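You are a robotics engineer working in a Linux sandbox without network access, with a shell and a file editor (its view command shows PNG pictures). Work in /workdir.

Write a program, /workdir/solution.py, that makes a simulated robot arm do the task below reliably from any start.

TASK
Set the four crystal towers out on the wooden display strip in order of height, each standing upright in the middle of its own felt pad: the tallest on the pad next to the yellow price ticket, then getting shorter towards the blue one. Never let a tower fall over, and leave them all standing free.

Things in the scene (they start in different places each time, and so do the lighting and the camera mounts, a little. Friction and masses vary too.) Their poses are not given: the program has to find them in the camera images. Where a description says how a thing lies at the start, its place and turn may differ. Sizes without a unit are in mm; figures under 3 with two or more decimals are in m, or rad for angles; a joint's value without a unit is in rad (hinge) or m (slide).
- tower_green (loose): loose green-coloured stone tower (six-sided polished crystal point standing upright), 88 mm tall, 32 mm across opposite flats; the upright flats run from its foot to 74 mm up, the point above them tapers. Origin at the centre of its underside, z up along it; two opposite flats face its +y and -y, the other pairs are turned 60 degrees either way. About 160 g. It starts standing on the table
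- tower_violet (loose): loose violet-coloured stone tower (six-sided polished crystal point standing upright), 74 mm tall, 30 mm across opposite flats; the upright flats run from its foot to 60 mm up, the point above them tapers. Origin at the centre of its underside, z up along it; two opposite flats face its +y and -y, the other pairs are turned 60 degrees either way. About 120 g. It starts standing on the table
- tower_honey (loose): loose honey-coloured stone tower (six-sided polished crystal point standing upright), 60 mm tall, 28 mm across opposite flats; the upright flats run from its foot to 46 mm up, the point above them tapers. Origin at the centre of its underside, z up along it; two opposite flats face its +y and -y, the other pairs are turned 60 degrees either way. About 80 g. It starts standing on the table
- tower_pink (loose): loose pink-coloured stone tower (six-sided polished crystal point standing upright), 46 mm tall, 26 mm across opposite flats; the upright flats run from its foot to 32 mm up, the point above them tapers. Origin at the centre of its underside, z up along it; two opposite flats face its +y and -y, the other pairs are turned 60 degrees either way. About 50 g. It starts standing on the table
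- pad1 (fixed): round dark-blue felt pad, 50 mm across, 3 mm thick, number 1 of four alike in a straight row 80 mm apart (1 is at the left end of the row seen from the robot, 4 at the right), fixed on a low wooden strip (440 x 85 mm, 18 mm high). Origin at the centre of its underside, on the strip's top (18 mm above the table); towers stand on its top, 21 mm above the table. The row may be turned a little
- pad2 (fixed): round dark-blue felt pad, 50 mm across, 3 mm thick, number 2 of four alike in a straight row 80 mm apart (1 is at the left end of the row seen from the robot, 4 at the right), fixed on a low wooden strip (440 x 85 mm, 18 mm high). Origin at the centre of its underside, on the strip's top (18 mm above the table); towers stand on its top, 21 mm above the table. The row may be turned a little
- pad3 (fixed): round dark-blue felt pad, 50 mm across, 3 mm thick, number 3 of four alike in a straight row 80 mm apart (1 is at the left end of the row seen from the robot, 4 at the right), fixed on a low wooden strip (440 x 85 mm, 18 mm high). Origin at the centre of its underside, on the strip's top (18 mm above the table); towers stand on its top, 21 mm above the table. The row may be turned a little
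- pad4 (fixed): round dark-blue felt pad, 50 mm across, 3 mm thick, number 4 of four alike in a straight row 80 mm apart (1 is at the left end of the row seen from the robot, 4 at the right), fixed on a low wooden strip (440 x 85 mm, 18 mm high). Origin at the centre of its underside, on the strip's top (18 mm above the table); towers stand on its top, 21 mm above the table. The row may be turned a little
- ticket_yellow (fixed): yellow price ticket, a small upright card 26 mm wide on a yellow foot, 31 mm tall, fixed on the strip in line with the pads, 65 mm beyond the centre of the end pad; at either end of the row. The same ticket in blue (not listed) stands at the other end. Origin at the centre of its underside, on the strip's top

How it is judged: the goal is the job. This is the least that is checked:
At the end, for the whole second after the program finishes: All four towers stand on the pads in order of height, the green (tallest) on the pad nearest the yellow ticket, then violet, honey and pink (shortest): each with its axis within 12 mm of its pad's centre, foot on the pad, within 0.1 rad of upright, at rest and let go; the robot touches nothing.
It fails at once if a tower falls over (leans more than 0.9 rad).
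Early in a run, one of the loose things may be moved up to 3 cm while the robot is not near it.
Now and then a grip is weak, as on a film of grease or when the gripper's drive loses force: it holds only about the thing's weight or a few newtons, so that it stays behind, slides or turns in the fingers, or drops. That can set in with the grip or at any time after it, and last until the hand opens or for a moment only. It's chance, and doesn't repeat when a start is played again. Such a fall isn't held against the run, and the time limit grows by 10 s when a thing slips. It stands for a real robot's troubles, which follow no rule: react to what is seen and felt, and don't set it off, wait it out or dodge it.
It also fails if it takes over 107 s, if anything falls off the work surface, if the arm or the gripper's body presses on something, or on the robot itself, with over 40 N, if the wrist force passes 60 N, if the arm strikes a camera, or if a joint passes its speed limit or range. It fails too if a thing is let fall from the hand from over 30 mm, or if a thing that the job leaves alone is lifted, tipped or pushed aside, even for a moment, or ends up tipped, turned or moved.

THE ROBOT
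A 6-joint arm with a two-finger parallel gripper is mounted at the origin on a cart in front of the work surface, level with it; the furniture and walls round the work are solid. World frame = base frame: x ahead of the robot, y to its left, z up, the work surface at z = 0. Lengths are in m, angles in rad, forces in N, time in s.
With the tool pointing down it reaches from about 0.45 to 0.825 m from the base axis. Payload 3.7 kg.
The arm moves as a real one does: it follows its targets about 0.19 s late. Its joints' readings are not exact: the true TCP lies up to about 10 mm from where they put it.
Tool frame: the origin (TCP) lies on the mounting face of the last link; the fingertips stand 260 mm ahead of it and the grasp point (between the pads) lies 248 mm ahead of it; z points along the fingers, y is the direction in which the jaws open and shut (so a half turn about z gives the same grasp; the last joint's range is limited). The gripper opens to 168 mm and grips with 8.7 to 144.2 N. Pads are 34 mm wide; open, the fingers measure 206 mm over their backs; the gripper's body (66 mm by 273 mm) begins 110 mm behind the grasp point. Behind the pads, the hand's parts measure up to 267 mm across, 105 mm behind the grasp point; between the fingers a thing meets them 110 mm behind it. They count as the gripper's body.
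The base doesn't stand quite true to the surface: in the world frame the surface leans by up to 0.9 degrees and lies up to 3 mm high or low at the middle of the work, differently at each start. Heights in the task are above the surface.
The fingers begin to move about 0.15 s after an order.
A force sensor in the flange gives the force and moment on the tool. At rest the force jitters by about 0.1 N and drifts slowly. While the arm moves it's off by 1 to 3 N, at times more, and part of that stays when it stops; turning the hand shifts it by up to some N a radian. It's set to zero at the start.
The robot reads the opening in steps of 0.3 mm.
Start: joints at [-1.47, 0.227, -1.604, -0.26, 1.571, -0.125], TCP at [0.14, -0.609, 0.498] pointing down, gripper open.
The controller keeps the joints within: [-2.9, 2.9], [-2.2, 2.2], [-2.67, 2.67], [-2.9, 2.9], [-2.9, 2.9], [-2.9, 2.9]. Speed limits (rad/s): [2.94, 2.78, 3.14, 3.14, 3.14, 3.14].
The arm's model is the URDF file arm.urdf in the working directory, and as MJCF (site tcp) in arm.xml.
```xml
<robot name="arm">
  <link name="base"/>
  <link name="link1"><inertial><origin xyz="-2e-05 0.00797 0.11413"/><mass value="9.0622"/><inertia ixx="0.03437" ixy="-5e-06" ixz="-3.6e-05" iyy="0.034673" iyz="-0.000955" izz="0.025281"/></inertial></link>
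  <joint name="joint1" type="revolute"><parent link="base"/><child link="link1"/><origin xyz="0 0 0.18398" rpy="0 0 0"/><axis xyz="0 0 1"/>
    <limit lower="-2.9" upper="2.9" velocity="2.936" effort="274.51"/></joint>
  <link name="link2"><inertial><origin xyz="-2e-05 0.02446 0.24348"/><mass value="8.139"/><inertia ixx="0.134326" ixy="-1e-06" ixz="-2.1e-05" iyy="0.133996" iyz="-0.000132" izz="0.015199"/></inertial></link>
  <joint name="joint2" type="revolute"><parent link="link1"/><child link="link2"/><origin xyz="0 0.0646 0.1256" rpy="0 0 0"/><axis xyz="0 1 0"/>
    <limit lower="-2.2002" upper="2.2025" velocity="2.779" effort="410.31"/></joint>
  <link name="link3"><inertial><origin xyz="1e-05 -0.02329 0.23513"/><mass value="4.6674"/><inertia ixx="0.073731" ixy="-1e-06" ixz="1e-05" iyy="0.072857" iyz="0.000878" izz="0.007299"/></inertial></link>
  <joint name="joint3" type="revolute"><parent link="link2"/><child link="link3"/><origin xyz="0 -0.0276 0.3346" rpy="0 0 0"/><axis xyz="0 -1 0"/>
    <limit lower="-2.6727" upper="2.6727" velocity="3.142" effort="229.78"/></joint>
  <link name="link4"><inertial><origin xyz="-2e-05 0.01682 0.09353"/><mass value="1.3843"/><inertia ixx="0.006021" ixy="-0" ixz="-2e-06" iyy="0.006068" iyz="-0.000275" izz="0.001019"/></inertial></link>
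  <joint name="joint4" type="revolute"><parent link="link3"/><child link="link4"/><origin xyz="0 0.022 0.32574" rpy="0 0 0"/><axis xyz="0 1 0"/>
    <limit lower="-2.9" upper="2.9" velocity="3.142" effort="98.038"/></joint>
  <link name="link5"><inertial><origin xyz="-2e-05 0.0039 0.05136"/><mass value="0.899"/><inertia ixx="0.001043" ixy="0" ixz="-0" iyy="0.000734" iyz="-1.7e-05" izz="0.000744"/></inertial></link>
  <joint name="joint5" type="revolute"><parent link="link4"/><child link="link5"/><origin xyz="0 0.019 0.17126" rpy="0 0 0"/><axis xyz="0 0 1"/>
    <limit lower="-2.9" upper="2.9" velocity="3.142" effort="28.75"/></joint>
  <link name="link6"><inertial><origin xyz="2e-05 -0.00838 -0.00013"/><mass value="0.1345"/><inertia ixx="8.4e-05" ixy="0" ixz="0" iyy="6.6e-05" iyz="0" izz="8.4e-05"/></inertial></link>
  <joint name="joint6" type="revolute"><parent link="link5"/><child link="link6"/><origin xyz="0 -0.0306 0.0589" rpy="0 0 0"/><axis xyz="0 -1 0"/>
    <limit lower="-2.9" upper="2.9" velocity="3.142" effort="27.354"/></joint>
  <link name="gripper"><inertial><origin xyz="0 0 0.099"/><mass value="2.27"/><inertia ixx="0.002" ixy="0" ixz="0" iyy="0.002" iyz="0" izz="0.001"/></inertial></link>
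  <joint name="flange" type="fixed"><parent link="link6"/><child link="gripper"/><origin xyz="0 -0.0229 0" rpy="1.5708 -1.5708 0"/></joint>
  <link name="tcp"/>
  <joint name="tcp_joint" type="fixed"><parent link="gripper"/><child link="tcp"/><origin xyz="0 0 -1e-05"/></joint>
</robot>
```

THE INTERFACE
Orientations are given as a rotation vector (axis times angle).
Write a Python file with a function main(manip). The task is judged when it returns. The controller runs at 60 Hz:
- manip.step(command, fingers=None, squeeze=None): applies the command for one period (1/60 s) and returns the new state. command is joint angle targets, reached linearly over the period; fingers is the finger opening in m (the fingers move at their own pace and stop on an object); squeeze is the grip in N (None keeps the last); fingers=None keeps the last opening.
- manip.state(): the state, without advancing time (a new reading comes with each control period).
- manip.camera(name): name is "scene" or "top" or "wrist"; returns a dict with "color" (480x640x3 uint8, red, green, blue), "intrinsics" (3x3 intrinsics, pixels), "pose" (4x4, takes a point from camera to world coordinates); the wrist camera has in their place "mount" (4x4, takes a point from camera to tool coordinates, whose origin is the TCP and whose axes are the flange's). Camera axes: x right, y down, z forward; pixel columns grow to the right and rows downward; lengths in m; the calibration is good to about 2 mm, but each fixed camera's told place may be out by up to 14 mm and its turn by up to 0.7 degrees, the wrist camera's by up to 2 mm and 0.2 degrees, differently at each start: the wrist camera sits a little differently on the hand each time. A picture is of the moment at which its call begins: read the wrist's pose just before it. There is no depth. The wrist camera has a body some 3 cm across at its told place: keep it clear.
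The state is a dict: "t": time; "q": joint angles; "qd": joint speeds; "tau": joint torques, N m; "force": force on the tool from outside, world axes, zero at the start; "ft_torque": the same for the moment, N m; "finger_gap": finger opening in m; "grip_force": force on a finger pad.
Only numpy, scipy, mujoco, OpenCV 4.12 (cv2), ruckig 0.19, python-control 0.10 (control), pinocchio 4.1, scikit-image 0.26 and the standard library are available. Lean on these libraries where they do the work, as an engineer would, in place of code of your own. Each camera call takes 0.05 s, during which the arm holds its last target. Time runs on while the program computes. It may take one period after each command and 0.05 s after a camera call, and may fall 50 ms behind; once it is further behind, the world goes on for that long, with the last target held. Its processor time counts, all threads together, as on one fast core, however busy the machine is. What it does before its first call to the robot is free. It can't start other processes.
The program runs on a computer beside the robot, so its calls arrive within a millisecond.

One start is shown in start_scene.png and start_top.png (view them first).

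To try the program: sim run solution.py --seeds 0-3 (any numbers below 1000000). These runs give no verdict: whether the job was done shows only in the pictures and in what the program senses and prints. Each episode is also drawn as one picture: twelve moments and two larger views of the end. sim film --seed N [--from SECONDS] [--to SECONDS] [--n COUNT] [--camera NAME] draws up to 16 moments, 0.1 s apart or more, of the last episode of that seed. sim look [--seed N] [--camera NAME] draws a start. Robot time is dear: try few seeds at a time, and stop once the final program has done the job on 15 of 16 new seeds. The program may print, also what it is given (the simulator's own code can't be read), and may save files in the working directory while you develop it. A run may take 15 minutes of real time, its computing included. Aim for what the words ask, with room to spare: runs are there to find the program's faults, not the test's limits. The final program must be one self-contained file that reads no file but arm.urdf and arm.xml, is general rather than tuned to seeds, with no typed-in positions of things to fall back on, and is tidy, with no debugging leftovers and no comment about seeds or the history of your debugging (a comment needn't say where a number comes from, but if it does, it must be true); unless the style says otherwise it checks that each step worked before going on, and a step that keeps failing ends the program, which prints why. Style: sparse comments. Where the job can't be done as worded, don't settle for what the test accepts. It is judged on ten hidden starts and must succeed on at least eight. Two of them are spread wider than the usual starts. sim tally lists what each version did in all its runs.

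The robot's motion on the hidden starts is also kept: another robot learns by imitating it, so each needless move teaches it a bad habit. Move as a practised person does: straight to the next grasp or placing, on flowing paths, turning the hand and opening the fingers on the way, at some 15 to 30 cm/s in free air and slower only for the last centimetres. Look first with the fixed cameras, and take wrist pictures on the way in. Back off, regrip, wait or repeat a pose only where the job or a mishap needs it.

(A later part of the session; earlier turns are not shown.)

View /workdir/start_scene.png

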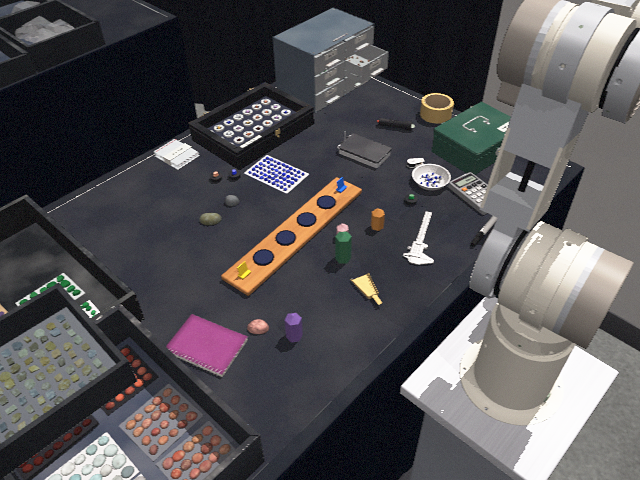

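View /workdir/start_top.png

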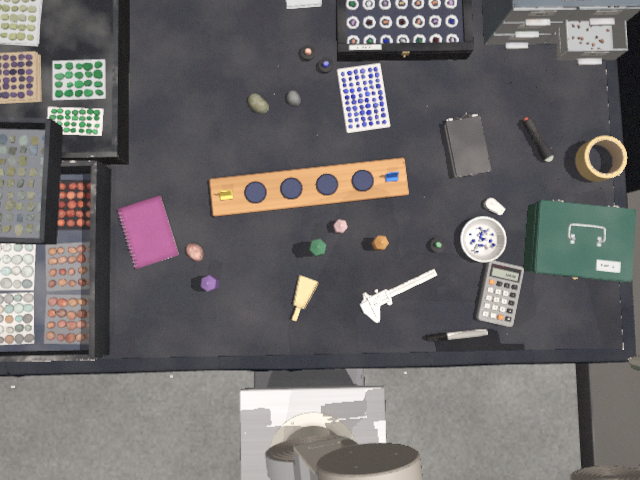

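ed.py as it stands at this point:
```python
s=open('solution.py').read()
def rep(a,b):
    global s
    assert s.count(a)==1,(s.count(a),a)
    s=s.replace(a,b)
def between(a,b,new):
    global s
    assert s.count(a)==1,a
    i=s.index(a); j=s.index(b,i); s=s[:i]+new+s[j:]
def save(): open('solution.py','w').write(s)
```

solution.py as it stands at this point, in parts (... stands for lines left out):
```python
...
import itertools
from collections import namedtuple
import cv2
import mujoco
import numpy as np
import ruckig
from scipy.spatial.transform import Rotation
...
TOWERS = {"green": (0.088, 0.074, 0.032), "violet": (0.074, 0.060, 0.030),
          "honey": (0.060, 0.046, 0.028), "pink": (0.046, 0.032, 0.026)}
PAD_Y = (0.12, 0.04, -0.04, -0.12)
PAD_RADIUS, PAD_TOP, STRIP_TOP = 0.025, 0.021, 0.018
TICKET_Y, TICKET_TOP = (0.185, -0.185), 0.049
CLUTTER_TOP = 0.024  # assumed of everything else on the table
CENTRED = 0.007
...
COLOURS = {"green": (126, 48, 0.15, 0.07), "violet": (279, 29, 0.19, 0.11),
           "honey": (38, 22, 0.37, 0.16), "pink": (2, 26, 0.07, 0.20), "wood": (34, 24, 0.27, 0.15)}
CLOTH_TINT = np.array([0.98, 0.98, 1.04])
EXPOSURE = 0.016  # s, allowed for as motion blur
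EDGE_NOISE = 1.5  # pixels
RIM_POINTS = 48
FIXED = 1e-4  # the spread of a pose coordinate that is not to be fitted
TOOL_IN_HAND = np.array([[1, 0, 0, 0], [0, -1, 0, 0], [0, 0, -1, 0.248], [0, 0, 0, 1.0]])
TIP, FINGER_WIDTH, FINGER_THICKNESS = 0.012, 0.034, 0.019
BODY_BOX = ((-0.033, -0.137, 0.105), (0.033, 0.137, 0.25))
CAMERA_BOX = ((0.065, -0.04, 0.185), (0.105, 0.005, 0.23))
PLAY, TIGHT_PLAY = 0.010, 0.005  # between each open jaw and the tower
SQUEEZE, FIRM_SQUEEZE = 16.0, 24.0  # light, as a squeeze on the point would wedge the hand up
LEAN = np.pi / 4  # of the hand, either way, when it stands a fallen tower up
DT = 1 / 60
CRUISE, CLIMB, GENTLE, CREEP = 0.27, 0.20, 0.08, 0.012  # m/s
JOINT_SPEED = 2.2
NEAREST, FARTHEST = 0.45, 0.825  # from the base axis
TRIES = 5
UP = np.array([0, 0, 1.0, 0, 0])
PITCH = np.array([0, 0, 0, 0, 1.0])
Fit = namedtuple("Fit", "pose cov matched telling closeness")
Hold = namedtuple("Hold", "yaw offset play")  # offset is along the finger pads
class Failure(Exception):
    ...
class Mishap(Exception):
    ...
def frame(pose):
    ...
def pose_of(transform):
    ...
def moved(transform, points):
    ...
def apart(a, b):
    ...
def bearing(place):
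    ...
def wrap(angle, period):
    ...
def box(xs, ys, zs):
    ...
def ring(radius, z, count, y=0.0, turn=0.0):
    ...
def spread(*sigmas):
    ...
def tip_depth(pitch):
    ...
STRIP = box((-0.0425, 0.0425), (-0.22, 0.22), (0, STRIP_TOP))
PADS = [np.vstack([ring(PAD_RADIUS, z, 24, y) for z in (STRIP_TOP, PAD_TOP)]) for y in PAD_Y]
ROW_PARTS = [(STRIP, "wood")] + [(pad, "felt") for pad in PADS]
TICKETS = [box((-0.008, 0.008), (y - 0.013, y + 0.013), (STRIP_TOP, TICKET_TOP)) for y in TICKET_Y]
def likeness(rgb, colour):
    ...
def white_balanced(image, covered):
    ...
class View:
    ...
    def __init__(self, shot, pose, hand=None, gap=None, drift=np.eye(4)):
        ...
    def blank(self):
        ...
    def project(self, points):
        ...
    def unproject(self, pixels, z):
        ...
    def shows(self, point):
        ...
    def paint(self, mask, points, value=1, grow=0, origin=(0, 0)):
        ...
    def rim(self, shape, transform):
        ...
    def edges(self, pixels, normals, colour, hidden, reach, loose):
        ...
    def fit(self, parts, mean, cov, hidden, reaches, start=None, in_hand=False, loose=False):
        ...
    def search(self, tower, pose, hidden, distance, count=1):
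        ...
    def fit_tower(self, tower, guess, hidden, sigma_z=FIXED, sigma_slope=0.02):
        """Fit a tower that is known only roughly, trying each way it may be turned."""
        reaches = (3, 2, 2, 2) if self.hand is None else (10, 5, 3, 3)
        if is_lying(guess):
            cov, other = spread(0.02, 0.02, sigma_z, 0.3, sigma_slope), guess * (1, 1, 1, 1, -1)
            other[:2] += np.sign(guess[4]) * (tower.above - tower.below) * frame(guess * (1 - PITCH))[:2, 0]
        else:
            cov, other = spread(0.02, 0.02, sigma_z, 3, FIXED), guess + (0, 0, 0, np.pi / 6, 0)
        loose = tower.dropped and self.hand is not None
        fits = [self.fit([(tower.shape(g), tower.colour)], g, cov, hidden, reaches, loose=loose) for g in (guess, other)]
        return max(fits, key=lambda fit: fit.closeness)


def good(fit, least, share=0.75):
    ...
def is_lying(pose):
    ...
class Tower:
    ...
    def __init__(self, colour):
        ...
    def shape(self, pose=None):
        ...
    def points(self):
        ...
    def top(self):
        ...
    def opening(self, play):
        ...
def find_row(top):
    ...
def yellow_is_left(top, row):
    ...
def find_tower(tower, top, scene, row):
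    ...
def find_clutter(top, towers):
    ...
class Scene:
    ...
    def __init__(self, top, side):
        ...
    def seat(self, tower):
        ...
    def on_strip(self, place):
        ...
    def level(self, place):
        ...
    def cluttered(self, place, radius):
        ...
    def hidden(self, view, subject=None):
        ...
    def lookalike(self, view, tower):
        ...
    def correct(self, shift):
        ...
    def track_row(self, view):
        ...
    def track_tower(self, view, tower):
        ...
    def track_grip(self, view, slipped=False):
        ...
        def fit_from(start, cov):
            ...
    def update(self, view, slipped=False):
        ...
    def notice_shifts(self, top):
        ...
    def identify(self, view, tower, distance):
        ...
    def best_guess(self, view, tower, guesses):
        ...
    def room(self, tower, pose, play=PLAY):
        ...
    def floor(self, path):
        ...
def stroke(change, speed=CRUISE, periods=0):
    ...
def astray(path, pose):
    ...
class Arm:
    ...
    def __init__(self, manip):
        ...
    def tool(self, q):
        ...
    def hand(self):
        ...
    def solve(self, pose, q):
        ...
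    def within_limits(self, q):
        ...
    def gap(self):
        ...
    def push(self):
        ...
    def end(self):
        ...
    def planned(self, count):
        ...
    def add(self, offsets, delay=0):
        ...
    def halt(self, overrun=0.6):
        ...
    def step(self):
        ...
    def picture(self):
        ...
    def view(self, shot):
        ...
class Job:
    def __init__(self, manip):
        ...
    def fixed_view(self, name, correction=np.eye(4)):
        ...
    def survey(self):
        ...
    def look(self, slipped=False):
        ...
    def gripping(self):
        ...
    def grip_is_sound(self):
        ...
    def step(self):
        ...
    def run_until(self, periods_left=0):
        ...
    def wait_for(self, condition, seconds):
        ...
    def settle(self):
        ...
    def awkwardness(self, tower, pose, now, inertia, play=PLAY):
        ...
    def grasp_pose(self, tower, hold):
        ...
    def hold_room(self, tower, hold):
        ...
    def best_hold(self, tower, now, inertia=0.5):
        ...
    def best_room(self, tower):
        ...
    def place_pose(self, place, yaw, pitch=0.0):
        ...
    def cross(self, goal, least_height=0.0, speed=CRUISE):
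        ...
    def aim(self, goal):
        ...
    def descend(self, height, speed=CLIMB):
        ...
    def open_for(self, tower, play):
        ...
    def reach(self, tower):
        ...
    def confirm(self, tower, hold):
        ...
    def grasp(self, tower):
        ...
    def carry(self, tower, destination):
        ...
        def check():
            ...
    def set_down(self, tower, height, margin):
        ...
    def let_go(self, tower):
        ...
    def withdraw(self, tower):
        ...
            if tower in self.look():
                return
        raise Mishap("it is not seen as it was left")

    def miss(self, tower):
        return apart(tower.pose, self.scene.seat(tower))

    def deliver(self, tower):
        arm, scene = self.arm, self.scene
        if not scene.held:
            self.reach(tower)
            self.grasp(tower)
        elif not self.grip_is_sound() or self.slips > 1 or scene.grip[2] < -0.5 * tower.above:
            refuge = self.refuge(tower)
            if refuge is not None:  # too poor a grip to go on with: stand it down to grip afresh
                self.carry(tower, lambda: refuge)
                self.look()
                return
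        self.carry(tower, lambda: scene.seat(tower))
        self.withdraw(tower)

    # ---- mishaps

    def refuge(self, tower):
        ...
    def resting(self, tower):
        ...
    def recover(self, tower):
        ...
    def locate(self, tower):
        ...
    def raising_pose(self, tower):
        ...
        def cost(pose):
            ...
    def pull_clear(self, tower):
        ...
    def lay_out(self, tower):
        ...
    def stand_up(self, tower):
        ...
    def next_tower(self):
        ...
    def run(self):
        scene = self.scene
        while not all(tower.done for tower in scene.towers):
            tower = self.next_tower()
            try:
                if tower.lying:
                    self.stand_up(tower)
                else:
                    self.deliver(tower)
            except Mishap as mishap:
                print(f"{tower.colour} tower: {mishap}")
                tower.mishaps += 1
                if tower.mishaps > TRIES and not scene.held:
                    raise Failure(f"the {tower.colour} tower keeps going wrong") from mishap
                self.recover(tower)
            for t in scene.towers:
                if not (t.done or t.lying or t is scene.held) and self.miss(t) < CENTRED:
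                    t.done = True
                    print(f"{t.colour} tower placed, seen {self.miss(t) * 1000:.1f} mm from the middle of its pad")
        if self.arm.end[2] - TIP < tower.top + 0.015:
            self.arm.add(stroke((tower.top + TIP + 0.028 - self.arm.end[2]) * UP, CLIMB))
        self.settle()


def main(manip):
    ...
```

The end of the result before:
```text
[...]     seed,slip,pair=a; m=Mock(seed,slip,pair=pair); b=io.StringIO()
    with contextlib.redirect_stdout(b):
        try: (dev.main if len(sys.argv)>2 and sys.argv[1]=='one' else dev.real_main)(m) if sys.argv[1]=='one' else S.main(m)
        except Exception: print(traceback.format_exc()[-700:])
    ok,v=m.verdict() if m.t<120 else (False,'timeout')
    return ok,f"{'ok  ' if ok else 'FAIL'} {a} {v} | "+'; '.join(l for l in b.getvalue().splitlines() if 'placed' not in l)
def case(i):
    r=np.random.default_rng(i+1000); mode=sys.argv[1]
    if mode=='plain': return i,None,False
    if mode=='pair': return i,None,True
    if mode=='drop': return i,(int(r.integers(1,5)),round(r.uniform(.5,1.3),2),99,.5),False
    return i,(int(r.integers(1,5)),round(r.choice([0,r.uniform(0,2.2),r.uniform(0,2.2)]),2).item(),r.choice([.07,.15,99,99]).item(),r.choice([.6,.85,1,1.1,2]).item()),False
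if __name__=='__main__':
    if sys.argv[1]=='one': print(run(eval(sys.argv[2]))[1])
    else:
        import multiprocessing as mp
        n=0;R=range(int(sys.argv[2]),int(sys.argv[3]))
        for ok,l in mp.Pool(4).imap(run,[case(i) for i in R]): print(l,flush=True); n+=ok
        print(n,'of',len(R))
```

```bash
cd /workdir && export OMP_NUM_THREADS=1 OPENBLAS_NUM_THREADS=1 && python - <<'E'
from ed import *
rep("""        self.carry(tower, lambda: scene.seat(tower))
        self.withdraw(tower)
""","""        self.carry(tower, lambda: scene.seat(tower))
        self.withdraw(tower)
        if self.miss(tower) >= CENTRED:
            raise Mishap("it stands off the middle of its pad")
""")
rep("if tower.mishaps > TRIES and not scene.held:","if tower.mishaps > (2 * TRIES if scene.held else TRIES):")
save()
E
python mkdev.py; (time python mock.py plain 0 8) 2>&1 | tail -14;  python mock.py pair 0 12 | tail -13; python mock.py any 100 130 | tail -31
```

```text
ok   (0, None, False) t=22.4 miss=[0.3 0.6 0.7 0.7] peak=35 fell={} low4=0.32 [] | 
ok   (1, None, False) t=21.9 miss=[2.1 0.6 0.4 0.5] peak=36 fell={} low4=0.32 [] | 
ok   (2, None, False) t=22.7 miss=[0.3 0.6 0.7 1. ] peak=39 fell={} low4=0.33 [] | 
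ok   (3, None, False) t=21.5 miss=[0.2 0.6 0.4 0.6] peak=33 fell={} low4=0.33 [] | 
ok   (4, None, False) t=21.4 miss=[0.1 0.3 0.5 0.5] peak=34 fell={} low4=0.32 [] | 
ok   (5, None, False) t=25.1 miss=[0.1 0.7 0.6 0.7] peak=36 fell={} low4=0.32 [] | 
ok   (6, None, False) t=23.3 miss=[0.2 0.5 0.5 0.4] peak=39 fell={} low4=0.32 [] | 
ok   (7, None, False) t=22.5 miss=[0.5 0.8 0.6 0.2] peak=36 fell={} low4=0.32 [] | 
8 of 8

real	0m15.607s
user	0m57.575s
sys	0m0.253s
ok   (0, None, True) t=24.2 miss=[0.3 0.3 3.1 0.6] peak=33 fell={} low4=0.32 [] | 
ok   (1, None, True) t=24.6 miss=[2.  2.3 0.6 0.3] peak=42 fell={} low4=0.33 [] | 
ok   (2, None, True) t=22.8 miss=[0.3 0.2 0.5 0.4] peak=36 fell={} low4=0.32 [] | 
ok   (3, None, True) t=23.4 miss=[0.  0.5 0.5 0.6] peak=48 fell={} low4=0.32 [] | 
ok   (4, None, True) t=23.2 miss=[0.9 1.  2.8 0.3] peak=32 fell={} low4=0.33 [] | 
ok   (5, None, True) t=25.2 miss=[0.1 0.4 0.3 0.3] peak=33 fell={} low4=0.32 [] | 
ok   (6, None, True) t=21.7 miss=[0.3 0.3 0.4 0.5] peak=36 fell={} low4=0.32 [] | 
ok   (7, None, True) t=23.8 miss=[0.4 0.4 0.2 0.2] peak=44 fell={} low4=0.32 [] | 
ok   (8, None, True) t=23.1 miss=[0.4 0.4 0.5 0.8] peak=36 fell={} low4=0.32 [] | 
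ok   (9, None, True) t=22.9 miss=[0.5 0.4 0.5 0.5] peak=37 fell={} low4=0.32 [] | 
ok   (10, None, True) t=23.6 miss=[0.3 0.2 0.6 0.5] peak=37 fell={} low4=0.33 [] | 
ok   (11, None, True) t=23.6 miss=[0.6 0.7 0.4 0.4] peak=30 fell={} low4=0.32 [] | 
12 of 12
ok   (100, (2, 0.0, 0.15, 0.6), False) t=23.3 miss=[0.1 0.4 0.4 0.3] peak=35 fell={} low4=0.32 [] | violet tower: the grip went weak
ok   (101, (1, 1.79, 99.0, 2.0), False) t=21.2 miss=[0.3 0.2 0.5 0.3] peak=35 fell={} low4=0.32 [] | 
ok   (102, (2, 0.12, 99.0, 0.85), False) t=24.9 miss=[0.3 0.3 0.3 0.3] peak=36 fell={} low4=0.32 [] | violet tower: the grip went weak
ok   (103, (2, 0.0, 0.07, 0.6), False) t=24.2 miss=[0.1 0.6 0.7 0.5] peak=43 fell={} low4=0.33 [] | violet tower: the grip went weak
ok   (104, (4, 0.0, 0.07, 1.1), False) t=24.0 miss=[0.2 0.6 0.6 0.2] peak=34 fell={} low4=0.32 [] | pink tower: the grip went weak
ok   (105, (4, 1.16, 0.07, 1.0), False) t=25.3 miss=[0.4 0.3 0.4 0.5] peak=36 fell={} low4=0.32 [] | pink tower: the grip went weak
ok   (106, (2, 0.4, 0.15, 0.85), False) t=22.8 miss=[0.2 0.9 0.4 0.6] peak=36 fell={} low4=0.32 [] | violet tower: the grip went weak
ok   (107, (4, 0.37, 0.07, 1.1), False) t=25.0 miss=[0.4 0.4 0.3 0.6] peak=36 fell={} low4=0.32 [] | 
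ok   (108, (4, 1.34, 99.0, 1.1), False) t=26.3 miss=[0.3 0.3 0.4 0.7] peak=36 fell={} low4=0.32 [] | pink tower: the grip went weak
ok   (109, (3, 0.49, 99.0, 1.1), False) t=26.6 miss=[0.2 0.5 0.5 0.8] peak=44 fell={} low4=0.32 [] | honey tower: the grip went weak
ok   (110, (3, 1.23, 99.0, 0.6), False) t=26.2 miss=[0.5 0.4 0.3 0.4] peak=39 fell={} low4=0.32 [] | honey tower: the grip went weak
ok   (111, (4, 1.06, 99.0, 1.1), False) t=25.1 miss=[0.3 0.4 0.5 0.7] peak=36 fell={} low4=0.32 [] | pink tower: the grip went weak; pink tower: it slipped out of the fingers
ok   (112, (1, 1.18, 0.15, 1.0), False) t=23.9 miss=[0.3 0.3 0.5 0.5] peak=36 fell={} low4=0.32 [] | green tower: the grip went weak
ok   (113, (4, 1.98, 0.07, 1.1), False) t=23.7 miss=[0.6 0.3 0.6 0.7] peak=34 fell={} low4=0.32 [] | 
ok   (114, (1, 0.0, 99.0, 1.1), False) t=21.9 miss=[0.3 0.6 0.5 0.5] peak=42 fell={} low4=0.32 [] | green tower: the grip went weak
ok   (115, (1, 0.0, 0.07, 0.6), False) t=22.3 miss=[0.4 0.3 0.5 0.6] peak=30 fell={} low4=0.32 [] | green tower: the grip went weak
ok   (116, (1, 1.18, 99.0, 2.0), False) t=23.2 miss=[0.3 0.3 0.4 0.5] peak=29 fell={} low4=0.32 [] | green tower: the grip went weak
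ok   (117, (4, 1.61, 99.0, 0.85), False) t=21.7 miss=[0.6 0.4 0.6 1.1] peak=34 fell={} low4=0.32 [] | pink tower: the grip went weak
ok   (118, (4, 1.89, 99.0, 0.6), False) t=22.6 miss=[0.4 0.4 0.6 0.9] peak=255 fell={} low4=0.33 [] | pink tower: the grip went weak
ok   (119, (4, 2.0, 0.15, 0.6), False) t=43.7 miss=[0.4 0.3 0.5 0.2] peak=40 fell={'pink': 23.4} low4=0.22 [] | pink tower: the grip went weak
ok   (120, (3, 0.0, 99.0, 1.1), False) t=22.9 miss=[0.3 0.3 0.3 0.4] peak=33 fell={} low4=0.32 [] | honey tower: the grip went weak
ok   (121, (1, 0.0, 0.15, 1.0), False) t=25.2 miss=[0.  0.4 0.5 0.6] peak=33 fell={} low4=0.32 [] | green tower: the grip went weak
ok   (122, (4, 1.61, 0.07, 0.6), False) t=25.2 miss=[0.4 0.6 0.3 0.8] peak=33 fell={} low4=0.32 [] | pink tower: it slid in the fingers
ok   (123, (2, 0.66, 99.0, 1.0), False) t=26.2 miss=[0.4 0.9 0.6 0.3] peak=36 fell={} low4=0.32 [] | violet tower: the grip went weak
ok   (124, (4, 0.0, 0.07, 1.0), False) t=24.4 miss=[0.4 0.4 0.3 0.4] peak=36 fell={} low4=0.33 [] | pink tower: the grip went weak
ok   (125, (3, 1.32, 99.0, 2.0), False) t=27.5 miss=[0.4 0.2 0.4 0.6] peak=37 fell={} low4=0.32 [] | honey tower: the grip went weak
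ok   (126, (1, 0.0, 99.0, 1.1), False) t=22.4 miss=[0.4 0.5 0.3 0.7] peak=36 fell={} low4=0.32 [] | green tower: the grip went weak
ok   (127, (1, 0.17, 0.07, 1.0), False) t=24.2 miss=[0.6 0.6 0.4 0.4] peak=36 fell={} low4=0.32 [] | green tower: the grip went weak
ok   (128, (3, 0.32, 99.0, 0.6), False) t=24.6 miss=[0.5 0.4 0.7 0.5] peak=36 fell={} low4=0.32 [] | honey tower: the grip went weak
ok   (129, (4, 1.62, 0.07, 2.0), False) t=21.2 miss=[0.2 0.5 0.5 0.8] peak=30 fell={} low4=0.33 [] | pink tower: the grip went weak
30 of 30
```

```bash
cd /workdir && export OMP_NUM_THREADS=1 OPENBLAS_NUM_THREADS=1 && python mock.py one "(118,(4,1.89,99.,.6),False)"; python - <<'E'
import pickle,numpy as np
from solution import *
R=pickle.load(open('d/mock.pkl','rb'))
for e in R['ev']:
    if e[0]>18: print(round(e[0],2),e[1],e[2] if e[1]!='look' else (e[2]['seen'],e[2]['grip'],e[2]['hand'].round(4)))
class M:
    def state(s): return R['log'][0][0]
a=Arm(M())
for st,q,f in R['log']:
    if 19.9<st['t']<21.9: print(round(st['t'],2), (a.tool(st['q'])[2,3]-.248).round(4),(a.tool(q)[2,3]-.248).round(4),np.round(st['force'],1),round(st['finger_gap'],4),round(st['grip_force'],1),f)
E
```

```text
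ok   (118, (4, 1.89, 99.0, 0.6), False) t=22.6 miss=[0.4 0.4 0.6 0.9] peak=255 fell={} low4=0.33 [] | pink tower: the grip went weak; d/mock.pkl
18.25 look (['pink'], None, array([ 0.5109,  0.2363,  0.0535, -0.1443, -0.    ]))
18.33 grasp pink
18.63 carry pink
19.03 look (['pink'], array([ 2.83585420e-05, -6.79857843e-04, -2.55860125e-04,  3.36973773e-03,
       -4.83922097e-03]), array([ 0.5106,  0.2377,  0.037 , -0.146 , -0.    ]))
19.35 look (['pink'], array([-1.30295051e-05, -5.76454113e-04,  1.46792524e-04,  1.22162666e-03,
        2.29891373e-03]), array([ 0.5223,  0.2179,  0.0929, -0.2123,  0.    ]))
19.88 look (['pink'], array([-6.67977247e-06, -6.64370395e-04,  2.86960768e-04,  1.74621313e-03,
        5.36151214e-04]), array([ 0.5889,  0.0997,  0.1319, -0.6052,  0.001 ]))
20.53 look (['pink'], array([ 2.34040980e-05, -7.11177400e-04,  1.04609702e-04,  1.93456171e-03,
       -4.73801322e-03]), array([ 6.458e-01, -2.800e-03,  8.570e-02, -9.432e-01, -6.000e-04]))
20.53 set_down pink
20.6 recover pink
20.87 look (['pink'], array([ 0.00027686, -0.00082528, -0.01137086,  0.00386822,  0.01564204]), array([ 6.460e-01, -3.500e-03,  5.950e-02, -9.456e-01, -5.000e-04]))
20.87 let_go pink
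21.27 look (['pink'], None, array([ 6.460e-01, -3.500e-03,  6.100e-02, -9.455e-01, -5.000e-04]))
19.95 0.132 0.1319 [ 2.3 -0.5 -0.8] 0.026 16.0 0.0
19.97 0.132 0.1319 [0.5 0.4 0.3] 0.026 16.0 0.0
19.98 0.132 0.1318 [ 1.   1.2 -0.7] 0.026 16.0 0.0
20.0 0.132 0.1316 [-1.   0.5  0.7] 0.026 16.0 0.0
20.02 0.132 0.1313 [-0.4 -0.2  0.1] 0.026 16.0 0.0
20.03 0.132 0.1309 [0.6 0.  0.2] 0.026 16.0 0.0
20.05 0.132 0.1303 [-0.4  2.2 -1.4] 0.026 16.0 0.0
20.07 0.1319 0.1296 [ 1.5  1.2 -0.8] 0.026 16.0 0.0
20.08 0.1319 0.1286 [ 2.3  1.7 -1.2] 0.026 16.0 0.0
20.1 0.1319 0.1273 [ 0.6 -1.1  0.2] 0.026 16.0 0.0
20.12 0.1318 0.1258 [-1.4  0.2 -0.1] 0.026 16.0 0.0
20.13 0.1316 0.1241 [-0.1 -0.2 -1.8] 0.026 16.0 0.0
20.15 0.1314 0.1221 [-1.5 -2.1 -1. ] 0.026 16.0 0.0
20.17 0.1311 0.1199 [ 0.5  1.5 -0.4] 0.026 16.0 0.0
20.18 0.1307 0.1174 [-1.  -1.5 -3.1] 0.026 16.0 0.0
20.2 0.1301 0.1148 [-0.9 -1.8 -1.7] 0.026 16.0 0.0
20.22 0.1294 0.1119 [-0.5 -0.6 -1.7] 0.026 16.0 0.0
20.23 0.1286 0.1089 [ 0.  -0.3 -1.1] 0.026 16.0 0.0
20.25 0.1275 0.1058 [ 0.1 -1.2 -0.7] 0.026 16.0 0.0
20.27 0.1263 0.1026 [ 2.   1.3 -0.3] 0.026 16.0 0.0
20.28 0.1249 0.0993 [-0.1 -0.9 -0.5] 0.026 16.0 0.0
20.3 0.1233 0.096 [-0.6  0.9 -1.4] 0.026 16.0 0.0
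20.32 0.1214 0.0927 [-2.   0.3 -0.5] 0.026 16.0 0.0
20.33 0.1194 0.0894 [-0.3  1.3 -1.4] 0.026 16.0 0.0
20.35 0.1172 0.0861 [-1.4 -1.5 -1. ] 0.026 16.0 0.0
20.37 0.1149 0.0828 [-1.4  0.1 -2.5] 0.026 16.0 0.0
20.38 0.1124 0.0795 [ 0.2 -0.2  1. ] 0.026 16.0 0.0
20.4 0.1097 0.0763 [-0.7  0.3  1.4] 0.026 16.0 0.0
20.42 0.1069 0.0732 [ 0.9 -0.1  0.1] 0.026 16.0 0.0
20.43 0.1041 0.0702 [-0.1  0.5  0.6] 0.026 16.0 0.0
20.45 0.1011 0.0673 [0.9 2.4 1.1] 0.026 16.0 0.0
20.47 0.0981 0.0647 [ 0.8  0.2 -3.6] 0.026 16.0 0.0
20.48 0.095 0.0622 [-0.8  1.  -1.5] 0.026 16.0 0.0
20.5 0.0919 0.059 [ 1.9 -0.6 -1.7] 0.026 16.0 0.0
20.52 0.0888 0.0563 [-0.2 -2.4 -1.2] 0.026 16.0 0.0
20.53 0.0857 0.0542 [-0.2  0.7  1.7] 0.026 16.0 0.0
20.6 0.0736 0.0526 [-0.4 -0.  -1. ] 0.0259 9.6 0.0
20.62 0.0708 0.0542 [-3.9 -4.9 -2.3] 0.0255 9.6 0.0
20.63 0.0682 0.0559 [ 0.2 -0.8 -1.3] 0.0259 9.6 0.0
20.65 0.0659 0.0576 [107.9  78.2 218.5] 0.0246 9.6 0.0
20.67 0.0638 0.0593 [-0.2  0.6 -0.3] 0.026 9.6 0.0
20.68 0.062 0.061 [ 0.4 -0.1  0.1] 0.026 9.6 0.0
20.7 0.0605 0.061 [-0.8 -1.1  1.5] 0.026 9.6 0.0
20.72 0.0594 0.061 [0.2 0.8 0.2] 0.026 9.6 0.0
20.73 0.0587 0.061 [0.2 1.  0.1] 0.026 9.6 0.0
20.75 0.0583 0.061 [0.6 0.4 0.9] 0.026 9.6 0.0
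20.77 0.0582 0.061 [0.3 0.1 0.1] 0.026 9.6 0.0
20.78 0.0583 0.061 [ 0.3  0.2 -0.5] 0.026 9.6 0.0
20.8 0.0585 0.061 [ 0.2 -0.4 -0.3] 0.026 9.6 0.0
20.82 0.0587 0.061 [ 0.3  0.1 -0.5] 0.026 9.6 0.0
20.83 0.059 0.061 [ 0.   0.2 -0.1] 0.026 9.6 0.0
20.85 0.0592 0.061 [-0.  -0.3  0.2] 0.026 9.6 0.0
20.87 0.0595 0.061 [-0.6 -0.   0.2] 0.026 9.6 0.0
20.98 0.0606 0.061 [-0.   0.1  0.1] 0.026 9.6 0.046
21.0 0.0607 0.061 [-0.1 -0.1 -0.1] 0.026 9.6 0.046
21.02 0.0608 0.061 [ 0.4 -0.1 -0.6] 0.026 9.6 0.046
21.03 0.0608 0.061 [-0.2  0.2 -0.1] 0.026 9.6 0.046
21.05 0.0608 0.061 [ 0.1  0.1 -0.3] 0.026 9.6 0.046
21.07 0.0609 0.061 [-0.4 -0.1  0.2] 0.026 9.6 0.046
21.08 0.0609 0.061 [ 0.4  0.1 -0.3] 0.026 9.6 0.046
21.1 0.0609 0.061 [-0.4 -0.  -0.3] 0.026 9.6 0.046
21.12 0.0609 0.061 [ 0.5  0.6 -0. ] 0.026 9.6 0.046
21.13 0.0609 0.061 [ 0.1  0.3 -0.4] 0.026 16.0 0.046
21.15 0.061 0.061 [ 0.3  0.4 -0.8] 0.026 8.5 0.046
21.17 0.061 0.061 [ 0.2 -0.2  0.1] 0.0271 0 0.046
21.18 0.061 0.061 [ 0.2 -0.3  0.1] 0.0306 0 0.046
21.2 0.061 0.061 [-0.3 -0.7 -0. ] 0.0326 0 0.046
21.22 0.061 0.061 [ 0.5 -0.1 -0.3] 0.0355 0 0.046
21.23 0.061 0.061 [0.2 0.1 0.5] 0.0379 0 0.046
21.25 0.061 0.061 [-0.2  0.2 -0.1] 0.0406 0 0.046
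21.27 0.061 0.061 [ 0.1  0.4 -0.1] 0.0431 0 0.046
21.33 0.061 0.061 [ 0.1  0.2 -0.3] 0.0461 0 0.046
21.35 0.061 0.061 [ 0.6 -1.   1. ] 0.0459 0 0.046
21.37 0.061 0.0611 [-0.2 -0.4 -0.4] 0.046 0 0.046
21.38 0.061 0.0613 [0.1 0.  0.4] 0.046 0 0.046
21.4 0.061 0.0616 [-0.1  0.2  0.2] 0.046 0 0.046
21.42 0.061 0.062 [-0.2 -0.2 -0.1] 0.046 0 0.046
21.43 0.061 0.0625 [0.2 0.1 0. ] 0.046 0 0.046
21.45 0.061 0.0633 [ 0.3 -0.7  0.4] 0.046 0 0.046
21.47 0.061 0.0643 [-0.3 -0.2 -0.1] 0.046 0 0.046
21.48 0.0611 0.0655 [-0.1 -0.2 -0.1] 0.046 0 0.046
21.5 0.0612 0.067 [-0.3 -0.3 -0.4] 0.046 0 0.046
21.52 0.0613 0.0687 [-0.1 -0.2 -0.4] 0.046 0 0.046
21.53 0.0616 0.0707 [-0.3 -0.3  0.5] 0.046 0 0.046
21.55 0.0619 0.0728 [ 0.9 -0.2 -0.5] 0.046 0 0.046
21.57 0.0623 0.075 [-0.5  0.4 -0.2] 0.046 0 0.046
21.58 0.0628 0.0774 [-0.2 -1.5 -0.5] 0.046 0 0.046
21.6 0.0635 0.0799 [-0.5 -0.3  0.4] 0.046 0 0.046
21.62 0.0644 0.0824 [ 0.  -0.9  0.5] 0.046 0 0.046
21.63 0.0654 0.085 [ 0.5 -0.   1.7] 0.046 0 0.046
21.65 0.0666 0.0876 [ 0.8  0.  -1.5] 0.046 0 0.046
21.67 0.0679 0.0901 [-1.3  0.4  1.8] 0.046 0 0.046
21.68 0.0695 0.0927 [-0.9  0.7 -0.9] 0.046 0 0.046
21.7 0.0711 0.0952 [ 0.6 -0.2 -1.8] 0.046 0 0.046
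21.72 0.0729 0.0975 [ 0.2  0.6 -0.6] 0.046 0 0.046
21.73 0.0749 0.0998 [ 0.3 -0.4  1.3] 0.046 0 0.046
21.75 0.0769 0.1019 [-0.7 -0.1 -1. ] 0.046 0 0.046
21.77 0.0791 0.1038 [1.4 0.4 0.4] 0.046 0 0.046
21.78 0.0813 0.1055 [ 0.8  2.1 -1. ] 0.046 0 0.046
21.8 0.0835 0.107 [ 0.9 -0.4  0.6] 0.046 0 0.046
21.82 0.0858 0.1082 [-1.2 -3.   0.5] 0.046 0 0.046
21.83 0.0881 0.1092 [ 0.   0.7 -0.5] 0.046 0 0.046
21.85 0.0904 0.11 [ 0.9 -0.1  0.7] 0.046 0 0.046
21.87 0.0926 0.1106 [ 0.3 -0.7  1.5] 0.046 0 0.046
21.88 0.0947 0.111 [-0.8  1.9  0.1] 0.046 0 0.046
```

```bash
cd /workdir && awk 'length>120{print FILENAME": "FNR": "length}' solution.py; python - <<'E'
import ast,re,collections
s=open('solution.py').read(); t=ast.parse(s)
names=set()
for n in ast.walk(t):
    if isinstance(n,(ast.FunctionDef,ast.ClassDef)): names.add(n.name)
    if isinstance(n,ast.Name) and isinstance(n.ctx,ast.Store): names.add(n.id)
    if isinstance(n,ast.Attribute) and isinstance(n.ctx,ast.Store): names.add(n.attr)
    if isinstance(n,ast.arg): names.add(n.arg)
print([n for n in names if len(re.findall(r'\b'+n+r'\b',s))<2])
for f in ast.walk(t):
    if isinstance(f,ast.FunctionDef):
        st={n.id for n in ast.walk(f) if isinstance(n,ast.Name) and isinstance(n.ctx,ast.Store)}|{a.arg for a in f.args.args}
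        ld={n.id for n in ast.walk(f) if isinstance(n,ast.Name) and isinstance(n.ctx,ast.Load)}
        if st-ld-{'_'}: print(f.name,st-ld)
E
grep -n "#" solution.py | grep -v -- '----'; sim tally
```

```text
solution.py: 294: 121
['current_position', 'target_position', 'max_jerk', 'max_velocity', 'max_acceleration', 'main']
deliver {'arm'}
18:# colour: (height, height of the flats, width across the flats), tallest first
24:CLUTTER_TOP = 0.024  # assumed of everything else on the table
27:# colour: (hue, hue tolerance, least saturation, least value), hues in degrees
31:EXPOSURE = 0.016  # s, allowed for as motion blur
32:EDGE_NOISE = 1.5  # pixels
34:FIXED = 1e-4  # the spread of a pose coordinate that is not to be fitted
40:PLAY, TIGHT_PLAY = 0.010, 0.005  # between each open jaw and the tower
41:SQUEEZE, FIRM_SQUEEZE = 16.0, 24.0  # light, as a squeeze on the point would wedge the hand up
42:LEAN = np.pi / 4  # of the hand, either way, when it stands a fallen tower up
45:CRUISE, CLIMB, GENTLE, CREEP = 0.27, 0.20, 0.08, 0.012  # m/s
47:NEAREST, FARTHEST = 0.45, 0.825  # from the base axis
54:Hold = namedtuple("Hold", "yaw offset play")  # offset is along the finger pads
130:    if colour == "pink":  # so pale that lit facets bleach, and that it tints the cloth round it
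246:                stretch = 1 + blur[:, None] / 7  # blurred edges are sampled, and trusted, more coarsely
316:        # Standing, its flats face the jaws; fallen, it rests on a flat and its edges face them.
321:        self.cov = None  # set once the wrist camera has seen it
322:        self.dropped = False  # or lost from sight: it may lean a little, or be on the strip
407:        self.correction = np.eye(4)  # from the top camera's coordinates to the arm's
474:            if not good(fit, 12):  # glare can spoil its colour, but not its outline
708:        self.jaw_centre = 0.0  # where the wrist camera sees the middle of the jaws
709:        self.origin = None  # the held tower's pose when it was grasped
711:        self.slips = 0  # in the present grip
805:        if shortfall > 0:  # bow the path round the robot's base
845:            arm.add(stroke(change, GENTLE))  # the fingers are round it already
946:            tower.lying, tower.pose[3] = False, tower.pose[3] + np.pi / 6  # it was gripped by its edges
978:            if refuge is not None:  # too poor a grip to go on with: stand it down to grip afresh
version 1, probe.py: 1 runs, on seeds 1; peak wrist force 0 N, highest fall 0 mm
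version 2, probe.py: 2 runs, on seeds 1-2; peak wrist force 2 N, highest fall 0 mm
version 3, dev.py: 1 runs, on seeds 1; peak wrist force 3 N, highest fall 0 mm
version 4, dev.py: 1 runs, on seeds 1; peak wrist force 25 N, highest fall 0 mm
version 5, dev.py: 6 runs, on seeds 2-7; peak wrist force 19 N, highest fall 0 mm
version 6, dev.py: 6 runs, on seeds 2-7; peak wrist force 20 N, highest fall 0 mm
version 7, dev_lay.py: 1 runs, on seeds 3; peak wrist force 40 N, highest fall 0 mm
version 8, dev.py: 8 runs, on seeds 100-107; peak wrist force 25 N, highest fall 0 mm
The program as it stands hasn't run.
```

```bash
cd /workdir && python - <<'E'
from ed import *
rep("""        fits = [self.fit([(tower.shape(g), tower.colour)], g, cov, hidden, reaches, loose=loose) for g in (guess, other)]
""","""        fits = [self.fit([(tower.shape(start), tower.colour)], start, cov, hidden, reaches, loose=loose)
                for start in (guess, other)]
""")
rep("""    def deliver(self, tower):
        arm, scene = self.arm, self.scene
""","""    def deliver(self, tower):
        scene = self.scene
""")
save()
E
python mkdev.py; OMP_NUM_THREADS=1 python mock.py plain 0 2; md5sum solution.py; sim run solution.py --seeds 200-203
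```

```text
ok   (0, None, False) t=22.4 miss=[0.3 0.6 0.7 0.7] peak=35 fell={} low4=0.32 [] | 
ok   (1, None, False) t=21.9 miss=[2.1 0.6 0.4 0.5] peak=36 fell={} low4=0.32 [] | 
2 of 2
3e45ba4702a948be8b9412c5070070cb  solution.py
seed 200: ran (26.64 s, 0.06 s of it while the program computed)
  peaks (forces smoothed over 0.04 s; joint_speed as a share of its limit): {'wrist_N': 19.05, 'joint_speed': 0.46}
  printed:
    green tower: the grip went weak
    green tower placed, seen 1.7 mm from the middle of its pad
    violet tower placed, seen 1.8 mm from the middle of its pad
    honey tower placed, seen 2.3 mm from the middle of its pad
    pink tower placed, seen 1.5 mm from the middle of its pad
seed 201: ran (30.87 s, 0.09 s of it while the program computed)
  peaks (forces smoothed over 0.04 s; joint_speed as a share of its limit): {'wrist_N': 14.43, 'joint_speed': 0.42}
  printed:
    green tower placed, seen 2.0 mm from the middle of its pad
    violet tower placed, seen 1.9 mm from the middle of its pad
    honey tower: the grip went weak
    honey tower placed, seen 1.5 mm from the middle of its pad
    pink tower: the grip went weak
    pink tower placed, seen 1.4 mm from the middle of its pad
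seed 202: ran (23.79 s, 0.07 s of it while the program computed)
  peaks (forces smoothed over 0.04 s; joint_speed as a share of its limit): {'wrist_N': 15.33, 'joint_speed': 0.31}
  printed:
    green tower placed, seen 2.2 mm from the middle of its pad
    violet tower placed, seen 2.1 mm from the middle of its pad
    honey tower placed, seen 1.1 mm from the middle of its pad
    pink tower placed, seen 1.7 mm from the middle of its pad
seed 203: ran (26.02 s, 0.07 s of it while the program computed)
  peaks (forces smoothed over 0.04 s; joint_speed as a share of its limit): {'wrist_N': 20.73, 'joint_speed': 0.41}
  printed:
    green tower: it or its neighbour is not where the hand was aimed
    green tower placed, seen 0.9 mm from the middle of its pad
    violet tower placed, seen 1.5 mm from the middle of its pad
    honey tower placed, seen 1.9 mm from the middle of its pad
    pink tower placed, seen 1.5 mm from the middle of its pad
seed 200 drawn, picture: /workdir/pics/film_30_200.png
seed 201 drawn, picture: /workdir/pics/film_30_201.png
seed 202 drawn, picture: /workdir/pics/film_30_202.png
seed 203 drawn, picture: /workdir/pics/film_30_203.png
4 run
```

View /workdir/pics/film_30_200.png

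View /workdir/pics/film_30_201.png

View /workdir/pics/film_30_202.png

View /workdir/pics/film_30_203.png

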